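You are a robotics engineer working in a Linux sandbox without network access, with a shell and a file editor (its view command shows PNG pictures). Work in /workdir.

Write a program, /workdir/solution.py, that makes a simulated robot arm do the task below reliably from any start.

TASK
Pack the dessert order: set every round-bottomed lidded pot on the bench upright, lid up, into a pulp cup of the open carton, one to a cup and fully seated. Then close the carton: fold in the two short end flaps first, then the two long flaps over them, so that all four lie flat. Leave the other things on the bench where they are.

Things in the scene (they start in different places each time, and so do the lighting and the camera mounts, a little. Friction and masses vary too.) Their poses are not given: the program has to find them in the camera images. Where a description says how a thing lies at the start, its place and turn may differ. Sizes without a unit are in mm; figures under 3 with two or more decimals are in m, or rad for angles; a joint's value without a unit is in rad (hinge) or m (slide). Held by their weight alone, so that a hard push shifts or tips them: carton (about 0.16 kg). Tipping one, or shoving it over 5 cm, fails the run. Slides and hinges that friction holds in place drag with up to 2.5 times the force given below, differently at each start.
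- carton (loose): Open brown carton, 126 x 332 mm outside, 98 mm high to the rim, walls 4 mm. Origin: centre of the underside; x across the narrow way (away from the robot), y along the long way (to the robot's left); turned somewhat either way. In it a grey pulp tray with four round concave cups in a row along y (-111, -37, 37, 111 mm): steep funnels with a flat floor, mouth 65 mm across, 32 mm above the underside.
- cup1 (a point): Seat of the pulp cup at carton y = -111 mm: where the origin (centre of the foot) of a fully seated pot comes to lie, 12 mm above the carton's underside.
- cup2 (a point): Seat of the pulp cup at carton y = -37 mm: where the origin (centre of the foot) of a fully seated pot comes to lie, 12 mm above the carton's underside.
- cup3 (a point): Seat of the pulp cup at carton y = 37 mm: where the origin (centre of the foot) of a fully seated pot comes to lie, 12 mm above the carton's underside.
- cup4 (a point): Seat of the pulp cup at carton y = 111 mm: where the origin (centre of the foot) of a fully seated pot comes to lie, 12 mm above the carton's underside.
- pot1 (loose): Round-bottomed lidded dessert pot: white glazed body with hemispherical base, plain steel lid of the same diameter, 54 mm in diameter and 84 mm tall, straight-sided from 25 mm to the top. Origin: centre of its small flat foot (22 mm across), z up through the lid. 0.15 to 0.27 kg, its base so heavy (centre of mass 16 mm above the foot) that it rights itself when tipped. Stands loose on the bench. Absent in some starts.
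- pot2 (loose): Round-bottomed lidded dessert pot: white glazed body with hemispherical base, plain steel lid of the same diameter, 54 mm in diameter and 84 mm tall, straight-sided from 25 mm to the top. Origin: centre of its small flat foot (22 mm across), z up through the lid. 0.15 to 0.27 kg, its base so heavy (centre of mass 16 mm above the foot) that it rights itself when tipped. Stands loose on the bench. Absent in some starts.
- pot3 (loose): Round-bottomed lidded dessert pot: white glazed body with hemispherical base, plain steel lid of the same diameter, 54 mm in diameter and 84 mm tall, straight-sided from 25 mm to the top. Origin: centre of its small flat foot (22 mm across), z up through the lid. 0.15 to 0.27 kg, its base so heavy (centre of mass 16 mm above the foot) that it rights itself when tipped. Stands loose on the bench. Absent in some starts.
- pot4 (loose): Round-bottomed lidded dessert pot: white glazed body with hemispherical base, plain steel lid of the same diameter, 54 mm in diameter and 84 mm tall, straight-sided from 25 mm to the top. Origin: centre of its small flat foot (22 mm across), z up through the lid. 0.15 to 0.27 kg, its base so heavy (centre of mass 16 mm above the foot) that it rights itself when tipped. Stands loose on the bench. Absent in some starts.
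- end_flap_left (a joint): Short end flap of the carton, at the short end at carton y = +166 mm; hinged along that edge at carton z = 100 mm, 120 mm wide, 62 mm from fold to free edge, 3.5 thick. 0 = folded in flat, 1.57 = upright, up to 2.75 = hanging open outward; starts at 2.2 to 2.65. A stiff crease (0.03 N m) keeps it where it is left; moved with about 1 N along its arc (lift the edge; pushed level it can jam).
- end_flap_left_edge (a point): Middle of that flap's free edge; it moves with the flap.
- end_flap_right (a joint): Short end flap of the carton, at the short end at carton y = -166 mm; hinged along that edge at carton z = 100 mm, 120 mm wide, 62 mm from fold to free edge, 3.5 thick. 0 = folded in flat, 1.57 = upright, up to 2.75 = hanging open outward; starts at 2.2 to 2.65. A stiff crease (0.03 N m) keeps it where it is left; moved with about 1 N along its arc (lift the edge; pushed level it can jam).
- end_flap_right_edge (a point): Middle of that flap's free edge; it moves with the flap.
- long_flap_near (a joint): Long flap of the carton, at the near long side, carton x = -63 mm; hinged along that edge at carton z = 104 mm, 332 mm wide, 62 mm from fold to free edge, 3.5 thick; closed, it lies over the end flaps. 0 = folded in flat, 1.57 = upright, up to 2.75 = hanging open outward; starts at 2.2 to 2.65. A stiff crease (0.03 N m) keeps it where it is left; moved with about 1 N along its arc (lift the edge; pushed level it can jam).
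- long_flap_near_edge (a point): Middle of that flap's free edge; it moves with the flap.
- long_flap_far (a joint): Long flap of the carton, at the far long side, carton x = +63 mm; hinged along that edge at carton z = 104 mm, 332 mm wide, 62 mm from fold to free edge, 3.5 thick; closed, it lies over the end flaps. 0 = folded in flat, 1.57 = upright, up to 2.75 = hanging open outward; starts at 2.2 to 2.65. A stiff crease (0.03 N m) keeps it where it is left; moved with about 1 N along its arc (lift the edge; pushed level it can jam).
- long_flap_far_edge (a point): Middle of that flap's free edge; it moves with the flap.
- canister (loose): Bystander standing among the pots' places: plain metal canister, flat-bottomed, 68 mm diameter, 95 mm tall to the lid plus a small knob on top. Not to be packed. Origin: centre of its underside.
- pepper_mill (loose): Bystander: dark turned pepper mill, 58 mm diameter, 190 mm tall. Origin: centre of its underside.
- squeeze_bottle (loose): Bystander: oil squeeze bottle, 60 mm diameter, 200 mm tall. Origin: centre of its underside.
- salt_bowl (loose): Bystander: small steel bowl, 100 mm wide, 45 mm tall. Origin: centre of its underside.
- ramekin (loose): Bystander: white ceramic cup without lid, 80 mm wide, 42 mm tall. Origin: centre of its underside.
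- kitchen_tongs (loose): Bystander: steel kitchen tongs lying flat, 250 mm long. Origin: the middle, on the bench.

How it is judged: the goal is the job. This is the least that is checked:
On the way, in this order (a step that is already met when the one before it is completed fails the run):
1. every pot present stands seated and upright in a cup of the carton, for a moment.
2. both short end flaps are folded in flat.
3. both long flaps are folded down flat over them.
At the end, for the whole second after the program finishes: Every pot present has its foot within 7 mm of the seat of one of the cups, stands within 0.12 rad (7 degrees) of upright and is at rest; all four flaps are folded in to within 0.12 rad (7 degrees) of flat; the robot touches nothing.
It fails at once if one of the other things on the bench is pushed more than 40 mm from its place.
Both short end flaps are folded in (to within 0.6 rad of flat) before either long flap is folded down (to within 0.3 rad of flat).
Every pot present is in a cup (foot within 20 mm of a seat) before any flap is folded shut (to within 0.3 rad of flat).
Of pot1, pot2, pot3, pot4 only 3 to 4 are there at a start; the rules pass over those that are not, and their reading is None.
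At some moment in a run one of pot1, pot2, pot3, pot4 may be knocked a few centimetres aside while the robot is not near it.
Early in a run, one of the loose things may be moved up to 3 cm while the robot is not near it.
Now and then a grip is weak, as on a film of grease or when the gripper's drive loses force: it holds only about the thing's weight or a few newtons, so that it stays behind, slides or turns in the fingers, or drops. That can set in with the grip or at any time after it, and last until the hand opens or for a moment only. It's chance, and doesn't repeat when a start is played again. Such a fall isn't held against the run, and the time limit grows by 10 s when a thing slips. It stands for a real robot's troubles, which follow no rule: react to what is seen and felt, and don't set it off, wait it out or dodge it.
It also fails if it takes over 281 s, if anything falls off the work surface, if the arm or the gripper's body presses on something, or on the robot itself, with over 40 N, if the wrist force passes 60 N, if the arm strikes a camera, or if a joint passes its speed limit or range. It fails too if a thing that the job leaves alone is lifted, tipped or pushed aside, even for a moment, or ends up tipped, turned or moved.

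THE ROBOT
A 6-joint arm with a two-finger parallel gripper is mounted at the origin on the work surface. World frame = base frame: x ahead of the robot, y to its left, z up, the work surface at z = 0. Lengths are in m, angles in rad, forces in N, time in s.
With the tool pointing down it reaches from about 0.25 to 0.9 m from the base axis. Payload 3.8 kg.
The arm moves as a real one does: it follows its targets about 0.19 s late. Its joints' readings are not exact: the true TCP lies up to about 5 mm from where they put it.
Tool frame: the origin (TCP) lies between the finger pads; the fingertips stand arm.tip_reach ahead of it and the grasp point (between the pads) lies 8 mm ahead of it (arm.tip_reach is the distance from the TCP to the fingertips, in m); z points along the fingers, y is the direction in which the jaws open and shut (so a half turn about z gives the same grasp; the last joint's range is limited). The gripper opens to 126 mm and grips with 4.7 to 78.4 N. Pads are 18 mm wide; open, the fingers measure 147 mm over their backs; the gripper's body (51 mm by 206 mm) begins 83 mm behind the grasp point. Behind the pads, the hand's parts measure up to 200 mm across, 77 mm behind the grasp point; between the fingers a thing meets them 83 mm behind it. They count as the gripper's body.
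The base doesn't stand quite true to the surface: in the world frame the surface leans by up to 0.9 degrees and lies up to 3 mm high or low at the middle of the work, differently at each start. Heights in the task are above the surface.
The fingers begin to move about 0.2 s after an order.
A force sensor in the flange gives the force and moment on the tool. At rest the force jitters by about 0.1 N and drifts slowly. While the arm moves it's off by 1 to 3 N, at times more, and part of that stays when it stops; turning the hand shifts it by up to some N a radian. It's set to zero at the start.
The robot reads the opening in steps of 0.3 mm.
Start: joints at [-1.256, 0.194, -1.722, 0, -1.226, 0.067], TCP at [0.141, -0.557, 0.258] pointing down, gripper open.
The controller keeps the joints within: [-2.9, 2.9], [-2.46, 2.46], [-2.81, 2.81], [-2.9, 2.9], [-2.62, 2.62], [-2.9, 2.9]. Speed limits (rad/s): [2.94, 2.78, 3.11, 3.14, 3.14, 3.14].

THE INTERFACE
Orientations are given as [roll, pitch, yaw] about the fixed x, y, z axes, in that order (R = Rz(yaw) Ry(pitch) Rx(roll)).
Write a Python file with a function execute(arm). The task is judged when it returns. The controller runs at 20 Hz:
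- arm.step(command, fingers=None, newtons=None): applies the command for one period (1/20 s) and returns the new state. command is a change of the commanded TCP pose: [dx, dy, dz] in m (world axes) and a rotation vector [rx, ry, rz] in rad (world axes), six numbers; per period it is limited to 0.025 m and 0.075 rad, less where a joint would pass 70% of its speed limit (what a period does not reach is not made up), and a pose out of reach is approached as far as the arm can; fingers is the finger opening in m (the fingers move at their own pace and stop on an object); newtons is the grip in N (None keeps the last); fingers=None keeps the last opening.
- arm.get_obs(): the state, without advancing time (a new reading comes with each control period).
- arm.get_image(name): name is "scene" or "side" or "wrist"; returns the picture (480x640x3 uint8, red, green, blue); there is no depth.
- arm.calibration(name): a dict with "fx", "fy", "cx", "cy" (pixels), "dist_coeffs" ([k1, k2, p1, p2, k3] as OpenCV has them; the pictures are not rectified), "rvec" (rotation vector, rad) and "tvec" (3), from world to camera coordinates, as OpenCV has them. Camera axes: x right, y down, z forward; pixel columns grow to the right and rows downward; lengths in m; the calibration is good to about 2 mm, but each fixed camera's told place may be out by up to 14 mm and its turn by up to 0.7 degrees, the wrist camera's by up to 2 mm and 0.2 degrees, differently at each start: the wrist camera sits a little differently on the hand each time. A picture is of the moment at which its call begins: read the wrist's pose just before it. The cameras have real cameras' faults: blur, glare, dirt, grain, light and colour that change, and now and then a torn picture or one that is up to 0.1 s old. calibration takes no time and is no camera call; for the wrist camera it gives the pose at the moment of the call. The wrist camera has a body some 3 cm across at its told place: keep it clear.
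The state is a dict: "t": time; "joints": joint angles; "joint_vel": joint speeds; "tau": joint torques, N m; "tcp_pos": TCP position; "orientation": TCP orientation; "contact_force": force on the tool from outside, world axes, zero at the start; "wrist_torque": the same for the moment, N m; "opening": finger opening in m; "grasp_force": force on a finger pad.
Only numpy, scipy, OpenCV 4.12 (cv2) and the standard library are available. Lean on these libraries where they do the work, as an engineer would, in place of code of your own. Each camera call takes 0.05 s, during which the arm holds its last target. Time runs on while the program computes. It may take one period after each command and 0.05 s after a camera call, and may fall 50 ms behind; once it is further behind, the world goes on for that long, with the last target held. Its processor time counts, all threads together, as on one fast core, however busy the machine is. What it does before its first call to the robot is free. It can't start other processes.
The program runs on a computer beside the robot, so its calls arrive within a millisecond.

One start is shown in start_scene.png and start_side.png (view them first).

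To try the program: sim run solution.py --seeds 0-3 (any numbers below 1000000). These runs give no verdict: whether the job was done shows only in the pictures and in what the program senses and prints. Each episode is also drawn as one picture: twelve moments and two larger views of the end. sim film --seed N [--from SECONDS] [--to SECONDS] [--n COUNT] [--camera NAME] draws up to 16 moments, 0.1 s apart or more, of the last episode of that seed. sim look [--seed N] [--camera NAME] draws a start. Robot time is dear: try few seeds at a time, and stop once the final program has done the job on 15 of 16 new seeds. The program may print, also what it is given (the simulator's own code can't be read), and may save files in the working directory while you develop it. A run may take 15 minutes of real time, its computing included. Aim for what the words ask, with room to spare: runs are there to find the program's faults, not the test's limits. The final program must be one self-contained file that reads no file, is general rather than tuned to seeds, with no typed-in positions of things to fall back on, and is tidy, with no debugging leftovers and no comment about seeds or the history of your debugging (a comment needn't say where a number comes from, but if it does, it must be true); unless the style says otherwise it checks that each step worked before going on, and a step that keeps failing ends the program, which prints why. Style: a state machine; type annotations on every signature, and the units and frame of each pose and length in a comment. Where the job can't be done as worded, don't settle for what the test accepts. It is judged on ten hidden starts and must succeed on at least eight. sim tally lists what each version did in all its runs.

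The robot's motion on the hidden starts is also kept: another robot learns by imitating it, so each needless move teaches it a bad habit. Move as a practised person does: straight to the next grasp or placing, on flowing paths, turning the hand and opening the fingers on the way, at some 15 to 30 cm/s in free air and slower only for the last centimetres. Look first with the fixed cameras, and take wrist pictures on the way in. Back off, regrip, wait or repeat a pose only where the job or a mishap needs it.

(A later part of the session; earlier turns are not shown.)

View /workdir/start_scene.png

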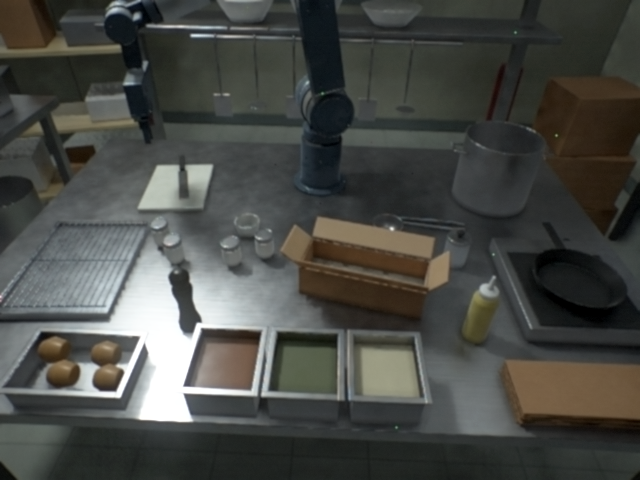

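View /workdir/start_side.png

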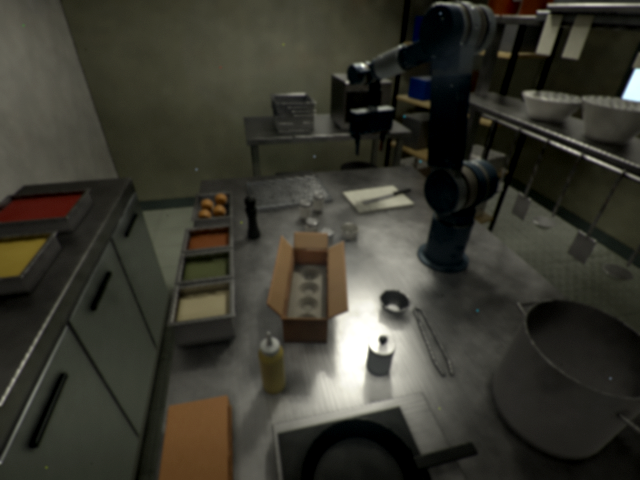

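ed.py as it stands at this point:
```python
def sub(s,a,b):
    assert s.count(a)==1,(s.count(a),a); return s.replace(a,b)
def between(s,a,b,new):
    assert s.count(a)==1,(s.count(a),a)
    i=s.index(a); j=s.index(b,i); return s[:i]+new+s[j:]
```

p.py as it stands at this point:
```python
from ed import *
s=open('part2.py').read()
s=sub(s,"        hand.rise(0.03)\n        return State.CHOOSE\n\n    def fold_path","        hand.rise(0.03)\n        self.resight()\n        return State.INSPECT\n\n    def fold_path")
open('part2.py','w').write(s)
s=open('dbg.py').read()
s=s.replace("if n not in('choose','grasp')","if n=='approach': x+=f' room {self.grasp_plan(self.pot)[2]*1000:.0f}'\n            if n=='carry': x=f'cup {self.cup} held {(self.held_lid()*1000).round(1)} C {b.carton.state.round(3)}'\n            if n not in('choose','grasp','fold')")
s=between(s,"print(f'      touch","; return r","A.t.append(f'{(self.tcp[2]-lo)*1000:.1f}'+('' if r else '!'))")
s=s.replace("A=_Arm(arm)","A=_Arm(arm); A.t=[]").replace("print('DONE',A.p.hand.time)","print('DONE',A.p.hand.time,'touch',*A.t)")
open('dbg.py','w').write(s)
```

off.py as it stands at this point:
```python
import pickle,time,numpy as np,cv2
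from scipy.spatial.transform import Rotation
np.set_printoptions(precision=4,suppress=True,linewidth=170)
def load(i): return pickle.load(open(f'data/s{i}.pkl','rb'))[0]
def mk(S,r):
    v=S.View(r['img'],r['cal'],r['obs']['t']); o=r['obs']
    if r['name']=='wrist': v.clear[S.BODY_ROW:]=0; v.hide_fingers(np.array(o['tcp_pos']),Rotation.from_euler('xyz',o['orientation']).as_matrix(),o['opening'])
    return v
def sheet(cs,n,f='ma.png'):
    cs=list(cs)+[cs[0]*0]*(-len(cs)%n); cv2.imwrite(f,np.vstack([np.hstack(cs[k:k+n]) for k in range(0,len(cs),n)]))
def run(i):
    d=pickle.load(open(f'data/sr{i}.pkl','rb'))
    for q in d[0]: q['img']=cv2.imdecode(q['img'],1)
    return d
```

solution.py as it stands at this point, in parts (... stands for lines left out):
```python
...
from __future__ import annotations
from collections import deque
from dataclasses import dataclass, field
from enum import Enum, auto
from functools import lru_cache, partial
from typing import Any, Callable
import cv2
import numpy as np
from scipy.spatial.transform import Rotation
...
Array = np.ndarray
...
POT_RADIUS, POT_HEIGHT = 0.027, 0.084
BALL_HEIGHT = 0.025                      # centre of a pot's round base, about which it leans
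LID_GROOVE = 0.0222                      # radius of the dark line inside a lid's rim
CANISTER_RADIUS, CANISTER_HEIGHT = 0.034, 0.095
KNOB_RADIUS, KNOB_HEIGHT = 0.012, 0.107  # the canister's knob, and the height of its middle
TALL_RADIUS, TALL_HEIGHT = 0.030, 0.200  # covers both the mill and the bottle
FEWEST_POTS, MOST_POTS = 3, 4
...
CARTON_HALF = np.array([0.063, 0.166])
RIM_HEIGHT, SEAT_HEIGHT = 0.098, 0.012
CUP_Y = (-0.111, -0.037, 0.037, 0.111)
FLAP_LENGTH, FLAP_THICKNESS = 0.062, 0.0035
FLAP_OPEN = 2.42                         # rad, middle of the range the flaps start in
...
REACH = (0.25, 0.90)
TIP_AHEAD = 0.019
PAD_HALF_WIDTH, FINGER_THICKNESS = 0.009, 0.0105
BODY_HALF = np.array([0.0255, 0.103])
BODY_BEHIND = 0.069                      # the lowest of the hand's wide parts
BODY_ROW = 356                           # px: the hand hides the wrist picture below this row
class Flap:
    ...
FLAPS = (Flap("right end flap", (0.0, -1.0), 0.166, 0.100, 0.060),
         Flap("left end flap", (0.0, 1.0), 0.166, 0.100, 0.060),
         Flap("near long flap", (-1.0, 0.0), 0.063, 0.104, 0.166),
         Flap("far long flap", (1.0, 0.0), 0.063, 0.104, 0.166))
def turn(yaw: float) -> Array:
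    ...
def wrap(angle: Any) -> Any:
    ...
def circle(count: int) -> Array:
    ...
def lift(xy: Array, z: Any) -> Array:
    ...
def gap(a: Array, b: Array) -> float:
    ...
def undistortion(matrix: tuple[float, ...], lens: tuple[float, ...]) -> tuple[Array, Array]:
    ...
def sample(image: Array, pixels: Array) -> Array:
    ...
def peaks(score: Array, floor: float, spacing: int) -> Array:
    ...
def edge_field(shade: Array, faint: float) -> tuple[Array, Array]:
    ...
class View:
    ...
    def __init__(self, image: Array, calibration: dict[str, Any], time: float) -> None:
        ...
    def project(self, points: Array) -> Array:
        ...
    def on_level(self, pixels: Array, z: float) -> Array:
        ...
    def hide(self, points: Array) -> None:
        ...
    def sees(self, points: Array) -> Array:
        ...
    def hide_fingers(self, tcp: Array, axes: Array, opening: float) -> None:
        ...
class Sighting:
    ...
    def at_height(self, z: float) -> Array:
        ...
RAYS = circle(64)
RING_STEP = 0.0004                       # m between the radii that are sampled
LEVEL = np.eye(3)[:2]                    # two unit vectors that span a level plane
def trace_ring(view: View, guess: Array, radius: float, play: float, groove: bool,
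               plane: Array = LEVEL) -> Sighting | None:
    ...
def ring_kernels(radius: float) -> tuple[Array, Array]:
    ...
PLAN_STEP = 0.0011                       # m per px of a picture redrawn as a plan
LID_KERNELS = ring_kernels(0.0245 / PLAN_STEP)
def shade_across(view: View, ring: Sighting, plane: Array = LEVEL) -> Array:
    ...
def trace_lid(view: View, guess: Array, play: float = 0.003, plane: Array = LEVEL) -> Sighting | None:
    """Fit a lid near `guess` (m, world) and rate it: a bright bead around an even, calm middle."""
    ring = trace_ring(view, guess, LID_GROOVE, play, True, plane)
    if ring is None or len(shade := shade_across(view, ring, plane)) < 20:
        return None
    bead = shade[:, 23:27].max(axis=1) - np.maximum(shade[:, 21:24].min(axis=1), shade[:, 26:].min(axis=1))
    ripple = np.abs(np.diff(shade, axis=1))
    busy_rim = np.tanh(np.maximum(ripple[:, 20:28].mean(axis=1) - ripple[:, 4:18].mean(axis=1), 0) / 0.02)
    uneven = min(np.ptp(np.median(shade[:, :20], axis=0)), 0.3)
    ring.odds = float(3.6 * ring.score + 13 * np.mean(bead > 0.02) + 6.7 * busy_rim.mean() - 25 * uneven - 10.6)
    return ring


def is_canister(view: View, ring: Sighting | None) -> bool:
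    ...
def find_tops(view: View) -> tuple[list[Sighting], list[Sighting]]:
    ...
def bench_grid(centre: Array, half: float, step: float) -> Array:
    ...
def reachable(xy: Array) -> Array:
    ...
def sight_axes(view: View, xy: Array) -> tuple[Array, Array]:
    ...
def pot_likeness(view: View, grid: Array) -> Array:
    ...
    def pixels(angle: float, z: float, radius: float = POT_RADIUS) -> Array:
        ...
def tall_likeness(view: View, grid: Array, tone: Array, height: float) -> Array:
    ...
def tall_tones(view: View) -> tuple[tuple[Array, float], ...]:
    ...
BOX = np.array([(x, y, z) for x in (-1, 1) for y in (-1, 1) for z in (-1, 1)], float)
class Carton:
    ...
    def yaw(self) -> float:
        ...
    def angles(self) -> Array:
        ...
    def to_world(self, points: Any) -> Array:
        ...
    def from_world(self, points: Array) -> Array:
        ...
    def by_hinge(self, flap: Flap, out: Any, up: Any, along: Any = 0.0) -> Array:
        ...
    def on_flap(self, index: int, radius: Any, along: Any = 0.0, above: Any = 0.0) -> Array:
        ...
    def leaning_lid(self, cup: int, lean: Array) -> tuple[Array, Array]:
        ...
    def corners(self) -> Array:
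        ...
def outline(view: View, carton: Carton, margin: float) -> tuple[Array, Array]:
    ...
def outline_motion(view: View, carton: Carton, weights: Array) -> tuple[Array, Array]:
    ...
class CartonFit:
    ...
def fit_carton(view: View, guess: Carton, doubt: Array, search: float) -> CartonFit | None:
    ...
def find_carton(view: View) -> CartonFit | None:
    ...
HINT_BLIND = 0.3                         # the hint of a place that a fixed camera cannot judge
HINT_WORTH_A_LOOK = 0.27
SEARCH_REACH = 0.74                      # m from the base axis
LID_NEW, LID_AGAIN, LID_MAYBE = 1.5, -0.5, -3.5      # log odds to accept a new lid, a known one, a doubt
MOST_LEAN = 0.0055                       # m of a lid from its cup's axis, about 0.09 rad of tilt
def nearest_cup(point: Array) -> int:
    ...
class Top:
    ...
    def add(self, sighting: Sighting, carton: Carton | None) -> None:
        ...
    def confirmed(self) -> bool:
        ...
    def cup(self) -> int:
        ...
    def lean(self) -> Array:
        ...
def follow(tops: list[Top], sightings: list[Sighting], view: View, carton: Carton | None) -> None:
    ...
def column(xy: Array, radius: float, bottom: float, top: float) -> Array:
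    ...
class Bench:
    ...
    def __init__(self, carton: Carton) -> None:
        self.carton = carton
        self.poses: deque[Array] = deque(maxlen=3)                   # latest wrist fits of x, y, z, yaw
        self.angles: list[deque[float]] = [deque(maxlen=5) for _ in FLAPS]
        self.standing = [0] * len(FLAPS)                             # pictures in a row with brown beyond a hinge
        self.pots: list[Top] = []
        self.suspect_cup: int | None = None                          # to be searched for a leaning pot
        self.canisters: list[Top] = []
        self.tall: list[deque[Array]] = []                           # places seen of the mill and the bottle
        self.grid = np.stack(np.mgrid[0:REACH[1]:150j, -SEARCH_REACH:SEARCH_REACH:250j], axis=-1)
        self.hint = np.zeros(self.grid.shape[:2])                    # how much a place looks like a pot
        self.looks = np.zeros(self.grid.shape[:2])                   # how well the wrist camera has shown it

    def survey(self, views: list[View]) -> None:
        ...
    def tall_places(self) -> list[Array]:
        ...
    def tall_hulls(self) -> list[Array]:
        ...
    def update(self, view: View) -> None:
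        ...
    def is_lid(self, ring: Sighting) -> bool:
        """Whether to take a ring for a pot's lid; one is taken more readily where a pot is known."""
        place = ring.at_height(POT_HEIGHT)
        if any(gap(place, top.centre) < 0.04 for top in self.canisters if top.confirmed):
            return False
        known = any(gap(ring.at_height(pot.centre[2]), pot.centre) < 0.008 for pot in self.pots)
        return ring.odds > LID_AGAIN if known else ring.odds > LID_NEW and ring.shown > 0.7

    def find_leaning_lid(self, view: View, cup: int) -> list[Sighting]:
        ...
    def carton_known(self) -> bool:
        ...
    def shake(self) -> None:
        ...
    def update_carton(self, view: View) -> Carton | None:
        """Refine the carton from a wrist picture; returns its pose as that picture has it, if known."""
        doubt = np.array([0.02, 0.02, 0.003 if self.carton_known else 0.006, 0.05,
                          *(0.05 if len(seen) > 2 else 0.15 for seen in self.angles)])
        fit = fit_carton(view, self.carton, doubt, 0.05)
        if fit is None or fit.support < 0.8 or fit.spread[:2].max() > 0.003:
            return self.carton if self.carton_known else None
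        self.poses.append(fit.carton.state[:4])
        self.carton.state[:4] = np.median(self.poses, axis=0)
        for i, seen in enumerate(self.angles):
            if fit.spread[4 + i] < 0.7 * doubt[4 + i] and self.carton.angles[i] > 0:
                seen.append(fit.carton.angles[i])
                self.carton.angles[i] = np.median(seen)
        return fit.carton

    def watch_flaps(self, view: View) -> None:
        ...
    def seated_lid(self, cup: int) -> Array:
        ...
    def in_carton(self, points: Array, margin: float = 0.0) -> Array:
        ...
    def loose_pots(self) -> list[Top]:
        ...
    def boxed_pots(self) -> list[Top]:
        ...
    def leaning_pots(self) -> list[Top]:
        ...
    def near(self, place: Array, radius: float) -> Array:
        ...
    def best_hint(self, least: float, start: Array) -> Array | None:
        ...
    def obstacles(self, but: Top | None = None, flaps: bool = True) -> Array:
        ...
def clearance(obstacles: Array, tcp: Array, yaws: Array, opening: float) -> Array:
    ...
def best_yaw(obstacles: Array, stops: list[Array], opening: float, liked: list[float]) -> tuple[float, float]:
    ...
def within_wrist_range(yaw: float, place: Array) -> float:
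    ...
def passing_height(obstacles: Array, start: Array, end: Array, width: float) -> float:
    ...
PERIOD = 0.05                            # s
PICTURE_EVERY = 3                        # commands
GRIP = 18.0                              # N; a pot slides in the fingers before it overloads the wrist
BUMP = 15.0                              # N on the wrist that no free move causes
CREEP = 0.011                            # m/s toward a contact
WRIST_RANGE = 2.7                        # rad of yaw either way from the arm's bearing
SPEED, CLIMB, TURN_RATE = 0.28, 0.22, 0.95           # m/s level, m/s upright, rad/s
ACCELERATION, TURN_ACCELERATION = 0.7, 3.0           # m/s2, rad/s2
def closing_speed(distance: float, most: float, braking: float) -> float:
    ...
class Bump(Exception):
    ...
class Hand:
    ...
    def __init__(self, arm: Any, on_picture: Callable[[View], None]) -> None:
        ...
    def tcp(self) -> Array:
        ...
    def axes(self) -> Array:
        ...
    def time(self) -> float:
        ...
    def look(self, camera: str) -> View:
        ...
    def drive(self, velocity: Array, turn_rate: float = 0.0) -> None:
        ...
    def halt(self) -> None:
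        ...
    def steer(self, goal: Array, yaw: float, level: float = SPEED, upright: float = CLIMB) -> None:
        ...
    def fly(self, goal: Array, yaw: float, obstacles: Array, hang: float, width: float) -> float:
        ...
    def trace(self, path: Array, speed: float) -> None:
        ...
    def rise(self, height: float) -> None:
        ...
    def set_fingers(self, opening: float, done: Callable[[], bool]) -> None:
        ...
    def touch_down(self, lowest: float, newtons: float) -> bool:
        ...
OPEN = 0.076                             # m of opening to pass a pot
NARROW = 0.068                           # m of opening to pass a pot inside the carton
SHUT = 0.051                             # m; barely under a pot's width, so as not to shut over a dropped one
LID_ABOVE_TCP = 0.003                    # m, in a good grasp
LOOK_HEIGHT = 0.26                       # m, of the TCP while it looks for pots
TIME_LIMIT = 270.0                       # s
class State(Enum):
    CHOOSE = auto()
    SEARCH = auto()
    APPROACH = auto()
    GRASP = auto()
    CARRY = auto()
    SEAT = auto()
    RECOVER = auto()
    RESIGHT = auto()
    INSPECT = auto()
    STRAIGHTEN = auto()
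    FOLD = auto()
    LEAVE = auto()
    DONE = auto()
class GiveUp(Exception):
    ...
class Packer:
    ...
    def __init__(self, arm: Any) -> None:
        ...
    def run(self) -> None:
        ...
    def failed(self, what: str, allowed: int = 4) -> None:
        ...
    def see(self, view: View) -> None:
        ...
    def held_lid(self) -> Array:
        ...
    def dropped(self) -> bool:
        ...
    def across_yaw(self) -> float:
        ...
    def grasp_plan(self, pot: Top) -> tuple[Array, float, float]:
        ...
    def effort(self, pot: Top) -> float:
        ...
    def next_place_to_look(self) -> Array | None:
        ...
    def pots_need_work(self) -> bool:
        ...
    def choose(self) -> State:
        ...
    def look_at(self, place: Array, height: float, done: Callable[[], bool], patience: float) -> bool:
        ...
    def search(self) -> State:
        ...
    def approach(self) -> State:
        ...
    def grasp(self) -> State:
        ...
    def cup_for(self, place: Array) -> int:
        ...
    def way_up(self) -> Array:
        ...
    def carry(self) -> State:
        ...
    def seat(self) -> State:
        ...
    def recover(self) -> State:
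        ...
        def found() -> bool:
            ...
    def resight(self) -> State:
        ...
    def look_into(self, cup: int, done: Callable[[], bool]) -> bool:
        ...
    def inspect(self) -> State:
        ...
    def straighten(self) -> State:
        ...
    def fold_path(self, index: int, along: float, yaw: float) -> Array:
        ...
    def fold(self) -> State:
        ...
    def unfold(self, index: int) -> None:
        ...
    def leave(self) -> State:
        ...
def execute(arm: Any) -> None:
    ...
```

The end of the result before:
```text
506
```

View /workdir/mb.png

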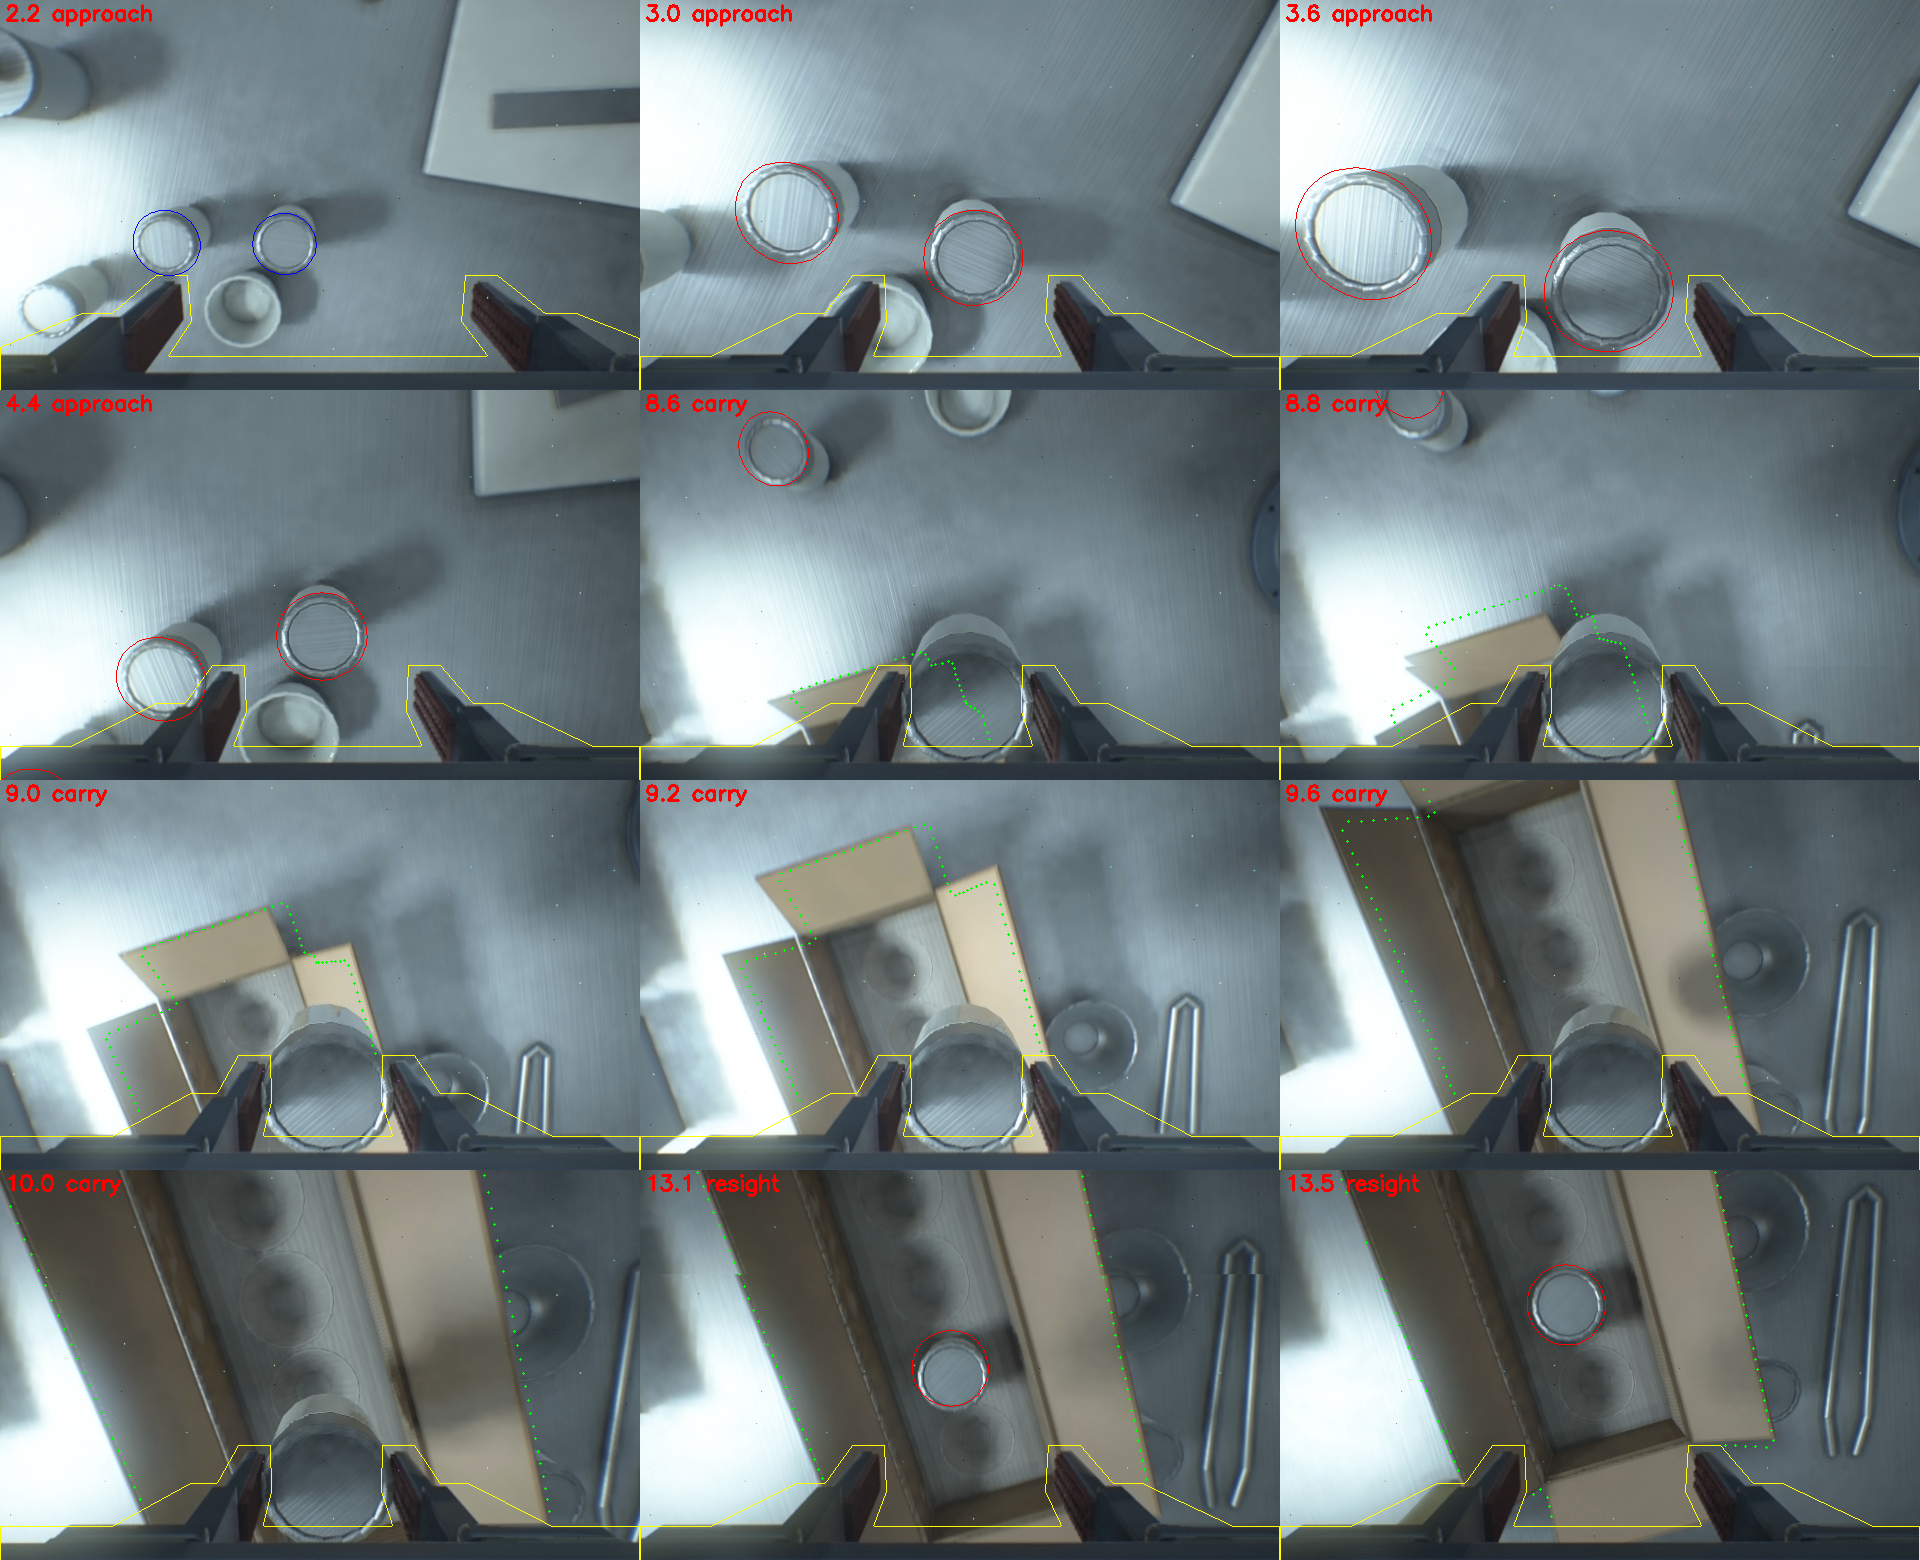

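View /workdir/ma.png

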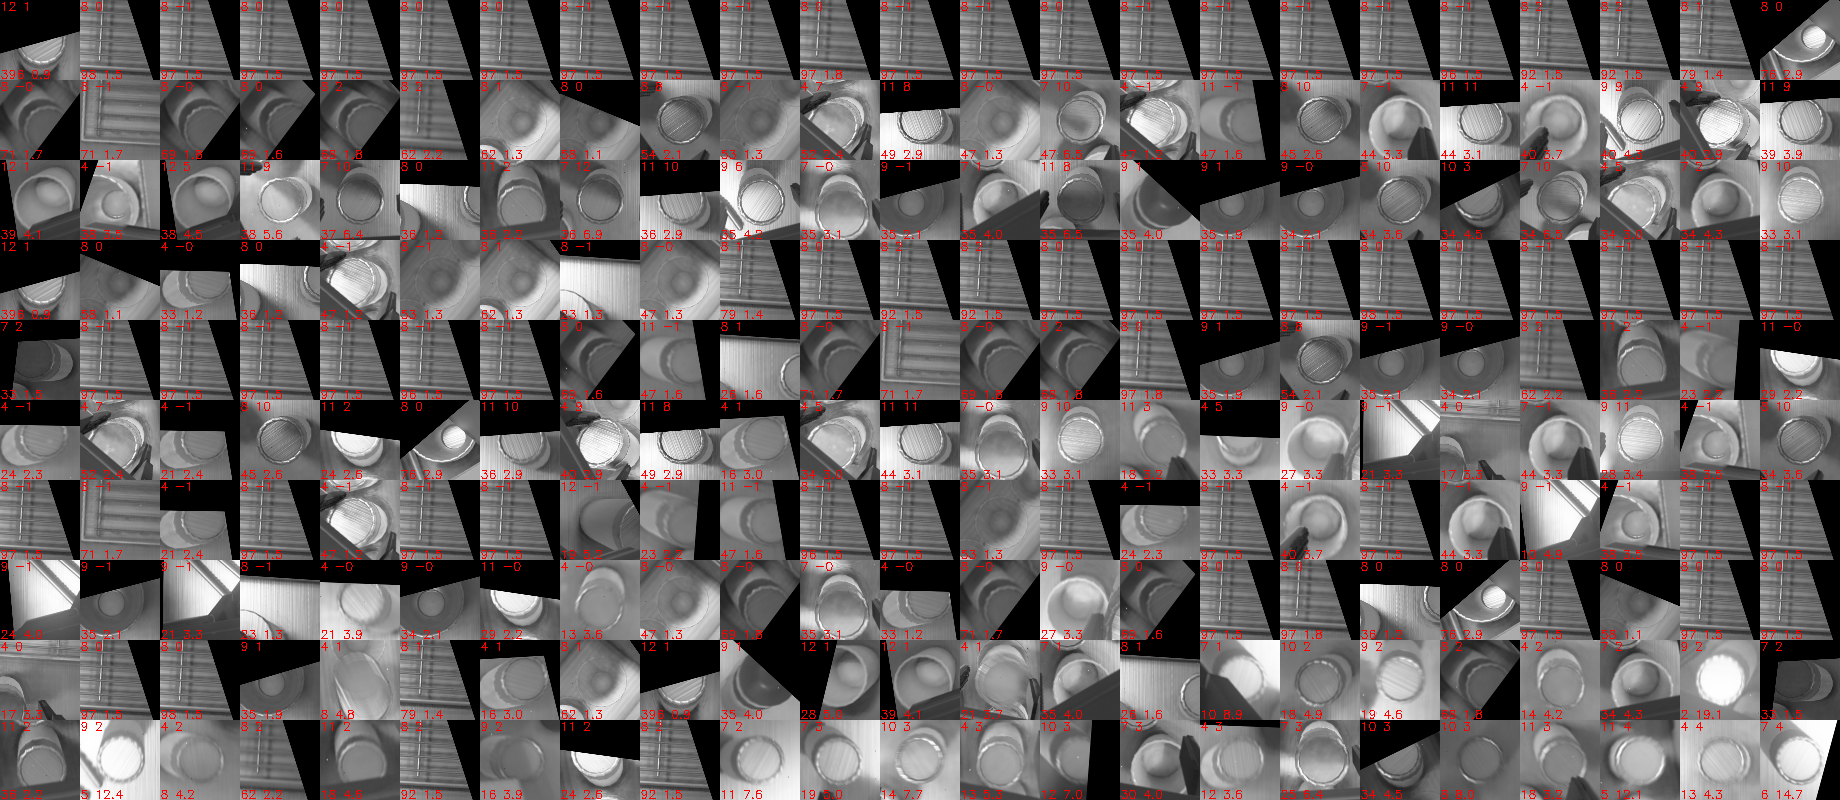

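```bash
cd /workdir; cat > p.py <<'E'
from ed import *
s=open('part1.py').read()
s=between(s,"    ring.odds = float(","    return ring",'''    blotchy = np.abs(np.diff(shade[:, 3:18].reshape(-1, 5, 3).mean(axis=2))).mean()
    ring.odds = float(3.6 * ring.score + 13 * np.mean(bead > 0.02) + 6.7 * busy_rim.mean() - 25 * uneven
                      - 120 * max(blotchy - 0.025, 0) - 10.6)
''')
open('part1.py','w').write(s)
s=open('part2.py').read()
s=sub(s,"        self.carton = carton\n","        self.carton = Carton(np.r_[carton.state[:4], np.clip(carton.angles, FLAP_OPEN - 0.1, FLAP_OPEN + 0.1)])\n")
s=sub(s,"        fit = fit_carton(view, self.carton, doubt, 0.05)\n","        fit = fit_carton(view, self.carton, doubt, 0.05)\n        if fit and fit.support < 0.9:                                # a poor start may need a second go\n            fit = fit_carton(view, fit.carton, doubt, 0.0)\n")
open('part2.py','w').write(s)
E
python3 p.py && cat part1.py part2.py > solution.py; cat > replay.py <<'E'
from off import *
import solution as S,sys
def replay(a,cb):
    P,log,ev,_,_=run(a); V=[mk(S,p) for p in P[:2]]
    f=max(filter(None,map(S.find_carton,V)),key=lambda f:f.support); B=S.Bench(f.carton); B.survey(V)
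    T=np.array([o['t'] for o,_,_ in log]); X=np.array([o['tcp_pos'] for o,_,_ in log])
    for r in P[2:]:
        if r['name']!='wrist': continue
        t=r['obs']['t']; v=mk(S,r); o=r['obs']
        vel=(o['tcp_pos']-np.array([np.interp(t-.1,T,x) for x in X.T]))/.1
        v.velocity=vel
        if r['holding']: v.hide(S.column(o['tcp_pos'],.031,o['tcp_pos'][2]-.081,o['tcp_pos'][2]+.003))
        B.carton.angles[r['carton'][4:]==0]=0
        cb(B,v,r,vel)
if __name__=='__main__':
  taus=[]
  for a in sys.argv[1:]:
    out=[];last=[None]
    def cb(B,v,r,vel):
        c=B.update_carton(v)
        if r['tag']=='carry':
            if last[0]!='carry': out.append([])
            if c is not None and c is not B.carton: out[-1].append((c.state[:4].copy(),vel))
        last[0]=r['tag']
    replay(a,cb)
    for o in out:
        if not o: print(a,'none'); continue
        m=np.median([x[0] for x in o],0)
        print(a,' '.join('(%d %d %d v%d)'%(*np.round((x[0]-m)[:3]*1000),np.linalg.norm(x[1][:2])*100) for x in o))
        taus+=[(x[0]-m)[:2]@x[1][:2]/(x[1][:2]@x[1][:2]) for x in o if np.linalg.norm(x[1][:2])>.12]
  print(np.histogram(taus,np.arange(-.045,.13,.01))[0])
E
python3 replay.py 1 2 3 7 8 9 10 11 12; python3 - <<'E'
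from replay import *
def cb(B,v,r,vel):
    if r['obs']['t']<5:
        B.update(v); print('%.1f'%r['obs']['t'],[(p.centre.round(3).tolist(),len(p.sightings),round(p.scatter*1000,1)) for p in B.pots],[(p.centre.round(3).tolist(),len(p.sightings)) for p in B.canisters])
replay(7,cb)
E
```

```text
1 (1 -1 2 v22) (1 0 1 v21) (0 0 0 v14) (0 2 -7 v6) (-1 0 0 v2) (-2 -1 -1 v0)
1 (1 -1 0 v24) (1 0 1 v26) (0 0 0 v19) (-1 0 0 v13) (-1 0 0 v5)
1 (-3 -1 -1 v13) (-1 -1 -1 v24) (14 -15 0 v26) (0 0 0 v26) (0 0 0 v20) (0 1 0 v14) (-1 1 0 v7)
2 (2 0 1 v21) (0 0 0 v15) (0 0 -1 v3) (0 0 0 v1) (0 0 0 v1) (0 0 -1 v0)
2 (0 4 0 v7) (2 -2 1 v27) (1 -1 1 v27) (0 0 0 v23) (-1 0 -1 v15) (-1 0 -1 v8) (-1 0 -1 v2)
2 (5 0 -1 v22) (3 3 -2 v27) (0 -1 0 v27) (-1 -1 1 v26) (-1 0 0 v26)
2 (2 -1 0 v26) (1 0 1 v26) (-1 0 0 v26) (-1 1 0 v26)
3 none
3 (0 0 -2 v22) (0 0 0 v16) (1 0 0 v7)
3 (-1 -1 -1 v27) (2 1 -2 v26) (1 6 1 v26) (-3 -3 1 v19)
3 (-2 0 0 v24) (-2 -1 0 v26) (0 0 -1 v26) (0 0 0 v20) (0 1 0 v13) (1 1 0 v5)
7 (0 0 0 v15)
7 (0 8 0 v27) (0 0 0 v26) (0 -1 -1 v20)
7 (-1 1 0 v23) (-1 1 0 v16) (0 0 0 v9) (0 0 0 v2) (1 -1 0 v0) (2 -2 0 v0)
8 (1 1 0 v27) (0 -1 3 v26) (1 0 1 v26) (0 0 0 v27) (-1 0 0 v24) (-2 -1 -1 v17)
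8 (1 0 1 v26) (0 0 1 v27) (0 0 0 v27) (-1 0 -1 v26) (-2 -1 -1 v26)
8 (1 0 1 v27) (0 0 1 v27) (1 0 1 v26) (2 17 1 v26) (0 1 0 v26) (0 0 -1 v21) (-1 0 -1 v14) (-1 0 -1 v6) (-2 -1 -1 v1) (-2 -1 0 v0)
8 (-3 -2 0 v1) (-4 -2 1 v0) (-4 -2 1 v0) (-4 -1 1 v6) (-3 0 1 v21) (10 -12 3 v26) (-1 1 0 v25) (0 1 -1 v18) (0 1 -2 v12) (0 1 -2 v7) (1 0 -1 v1) (1 0 -1 v0) (1 0 -2 v0)
9 (2 0 -3 v27) (1 0 0 v25) (0 0 0 v16) (0 0 1 v7) (-1 0 -1 v2)
9 (0 -1 0 v26) (1 -1 0 v26) (0 1 -1 v26) (-1 1 0 v21)
9 (1 0 1 v20) (1 -1 1 v22) (0 -1 2 v14) (0 0 1 v6) (0 0 0 v1) (0 1 0 v0) (0 1 0 v0) (0 0 0 v0) (0 0 0 v0) (-1 0 0 v1)
9 none
9 none
9 (-3 0 3 v26) (-1 0 -1 v26) (0 0 0 v26) (0 0 0 v25) (0 1 0 v18) (1 1 0 v12)
10 none
10 (3 -2 2 v26) (2 0 1 v26) (0 0 -1 v20) (-1 0 0 v10) (-2 0 0 v4)
10 (2 -1 1 v23) (1 0 1 v16) (1 0 0 v11) (0 0 0 v2) (-1 0 0 v0) (-1 0 0 v0) (-1 0 0 v0)
10 (-2 0 0 v26) (0 0 1 v27) (0 0 0 v26) (0 0 0 v24) (1 0 -1 v17) (1 -1 -1 v9)
11 (0 0 3 v26) (1 0 1 v26) (1 1 -2 v22) (0 0 -2 v17) (0 0 -1 v8) (0 -1 1 v2)
11 (1 -1 2 v26) (1 0 0 v26) (-1 0 -2 v26) (-1 1 0 v19)
11 (1 1 0 v22) (0 1 0 v15) (0 1 0 v9) (0 0 0 v2) (0 0 1 v0) (0 -1 1 v0) (-1 -1 0 v0)
11 (0 -1 -1 v0) (0 -1 -1 v2) (0 -1 -1 v1) (-1 -1 -1 v0) (-1 0 -1 v0) (-1 0 -2 v8) (0 0 2 v21) (0 2 1 v23) (0 2 1 v15) (0 2 0 v8) (0 2 0 v4) (1 3 0 v1) (1 4 0 v0)
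12 (4 1 -2 v26) (2 0 1 v26) (0 -1 3 v26) (0 0 1 v26) (-1 0 -1 v26) (-1 1 -2 v24)
12 (0 0 2 v26) (0 0 0 v24) (0 0 -1 v17) (0 0 0 v11) (0 -1 0 v4) (0 0 -4 v0)
12 (1 0 3 v27) (1 0 2 v26) (3 9 -1 v26) (-1 -1 1 v26) (-2 0 -1 v9) (-2 0 -1 v2)
12 (-1 -1 -1 v0) (-1 -1 -1 v4) (-2 0 -1 v2) (-2 0 0 v0) (-1 1 1 v1) (-1 1 2 v13) (-1 0 2 v23) (0 0 2 v27) (2 2 2 v25) (2 1 1 v18) (2 0 0 v10) (2 0 0 v4) (2 0 0 v0) (3 0 0 v0) (2 -1 0 v0)
[  0   0   1  13 101   4   1   1   1   0   1   1   1   0   0   0   0]
1.0 [] []
1.2 [] []
1.4 [] []
1.6 [] []
1.8 [] []
2.0 [([0.345, -0.301, 0.077], 1, 1000.0), ([0.443, -0.281, 0.1], 1, 1000.0)] [([0.33, -0.273, 0.094], 1)]
2.2 [([0.345, -0.301, 0.078], 2, 0.4), ([0.444, -0.282, 0.102], 2, 3.7)] [([0.33, -0.273, 0.094], 1)]
2.4 [([0.344, -0.302, 0.079], 3, 0.7), ([0.446, -0.281, 0.1], 3, 2.5), ([0.541, -0.186, 0.091], 1, 1000.0)] [([0.33, -0.273, 0.094], 1)]
2.6 [([0.344, -0.302, 0.08], 4, 0.4), ([0.448, -0.277, 0.092], 4, 0.5), ([0.54, -0.187, 0.091], 2, 0.7)] []
2.8 [([0.343, -0.302, 0.081], 5, 0.5), ([0.449, -0.275, 0.084], 5, 0.5), ([0.54, -0.187, 0.091], 2, 0.7)] []
3.0 [([0.343, -0.303, 0.081], 6, 0.4), ([0.449, -0.275, 0.084], 6, 0.5), ([0.54, -0.187, 0.091], 2, 0.7)] []
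3.2 [([0.343, -0.303, 0.081], 7, 0.3), ([0.449, -0.276, 0.084], 7, 0.5), ([0.54, -0.187, 0.091], 2, 0.7)] [([0.361, -0.281, 0.096], 1)]
3.4 [([0.343, -0.304, 0.082], 8, 0.3), ([0.448, -0.276, 0.084], 8, 0.4), ([0.54, -0.187, 0.091], 2, 0.7)] [([0.361, -0.281, 0.096], 1)]
3.6 [([0.343, -0.304, 0.082], 9, 0.1), ([0.448, -0.277, 0.084], 9, 0.1), ([0.54, -0.187, 0.091], 2, 0.7)] [([0.361, -0.281, 0.096], 1)]
3.8 [([0.343, -0.304, 0.082], 9, 0.3), ([0.448, -0.277, 0.084], 9, 0.4), ([0.54, -0.187, 0.091], 2, 0.7)] [([0.361, -0.281, 0.096], 1)]
4.0 [([0.343, -0.304, 0.082], 9, 0.3), ([0.448, -0.276, 0.084], 9, 0.5), ([0.54, -0.187, 0.091], 2, 0.7)] [([0.361, -0.281, 0.096], 1)]
4.2 [([0.343, -0.304, 0.082], 9, 0.1), ([0.448, -0.276, 0.084], 9, 0.3), ([0.54, -0.187, 0.091], 2, 0.7)] [([0.361, -0.281, 0.096], 1)]
4.4 [([0.343, -0.303, 0.082], 9, 0.0), ([0.449, -0.276, 0.084], 9, 0.1), ([0.54, -0.187, 0.091], 2, 0.7)] [([0.361, -0.281, 0.096], 1)]
4.6 [([0.343, -0.303, 0.082], 9, 0.1), ([0.449, -0.276, 0.084], 9, 0.1), ([0.54, -0.187, 0.091], 2, 0.7)] []
4.8 [([0.343, -0.303, 0.082], 9, 0.6), ([0.449, -0.276, 0.084], 9, 0.1), ([0.54, -0.187, 0.091], 2, 0.7)] [([0.373, -0.267, 0.105], 1)]
5.0 [([0.343, -0.304, 0.082], 9, 0.2), ([0.449, -0.276, 0.084], 9, 0.1), ([0.54, -0.187, 0.091], 2, 0.7)] [([0.373, -0.267, 0.105], 1)]
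```

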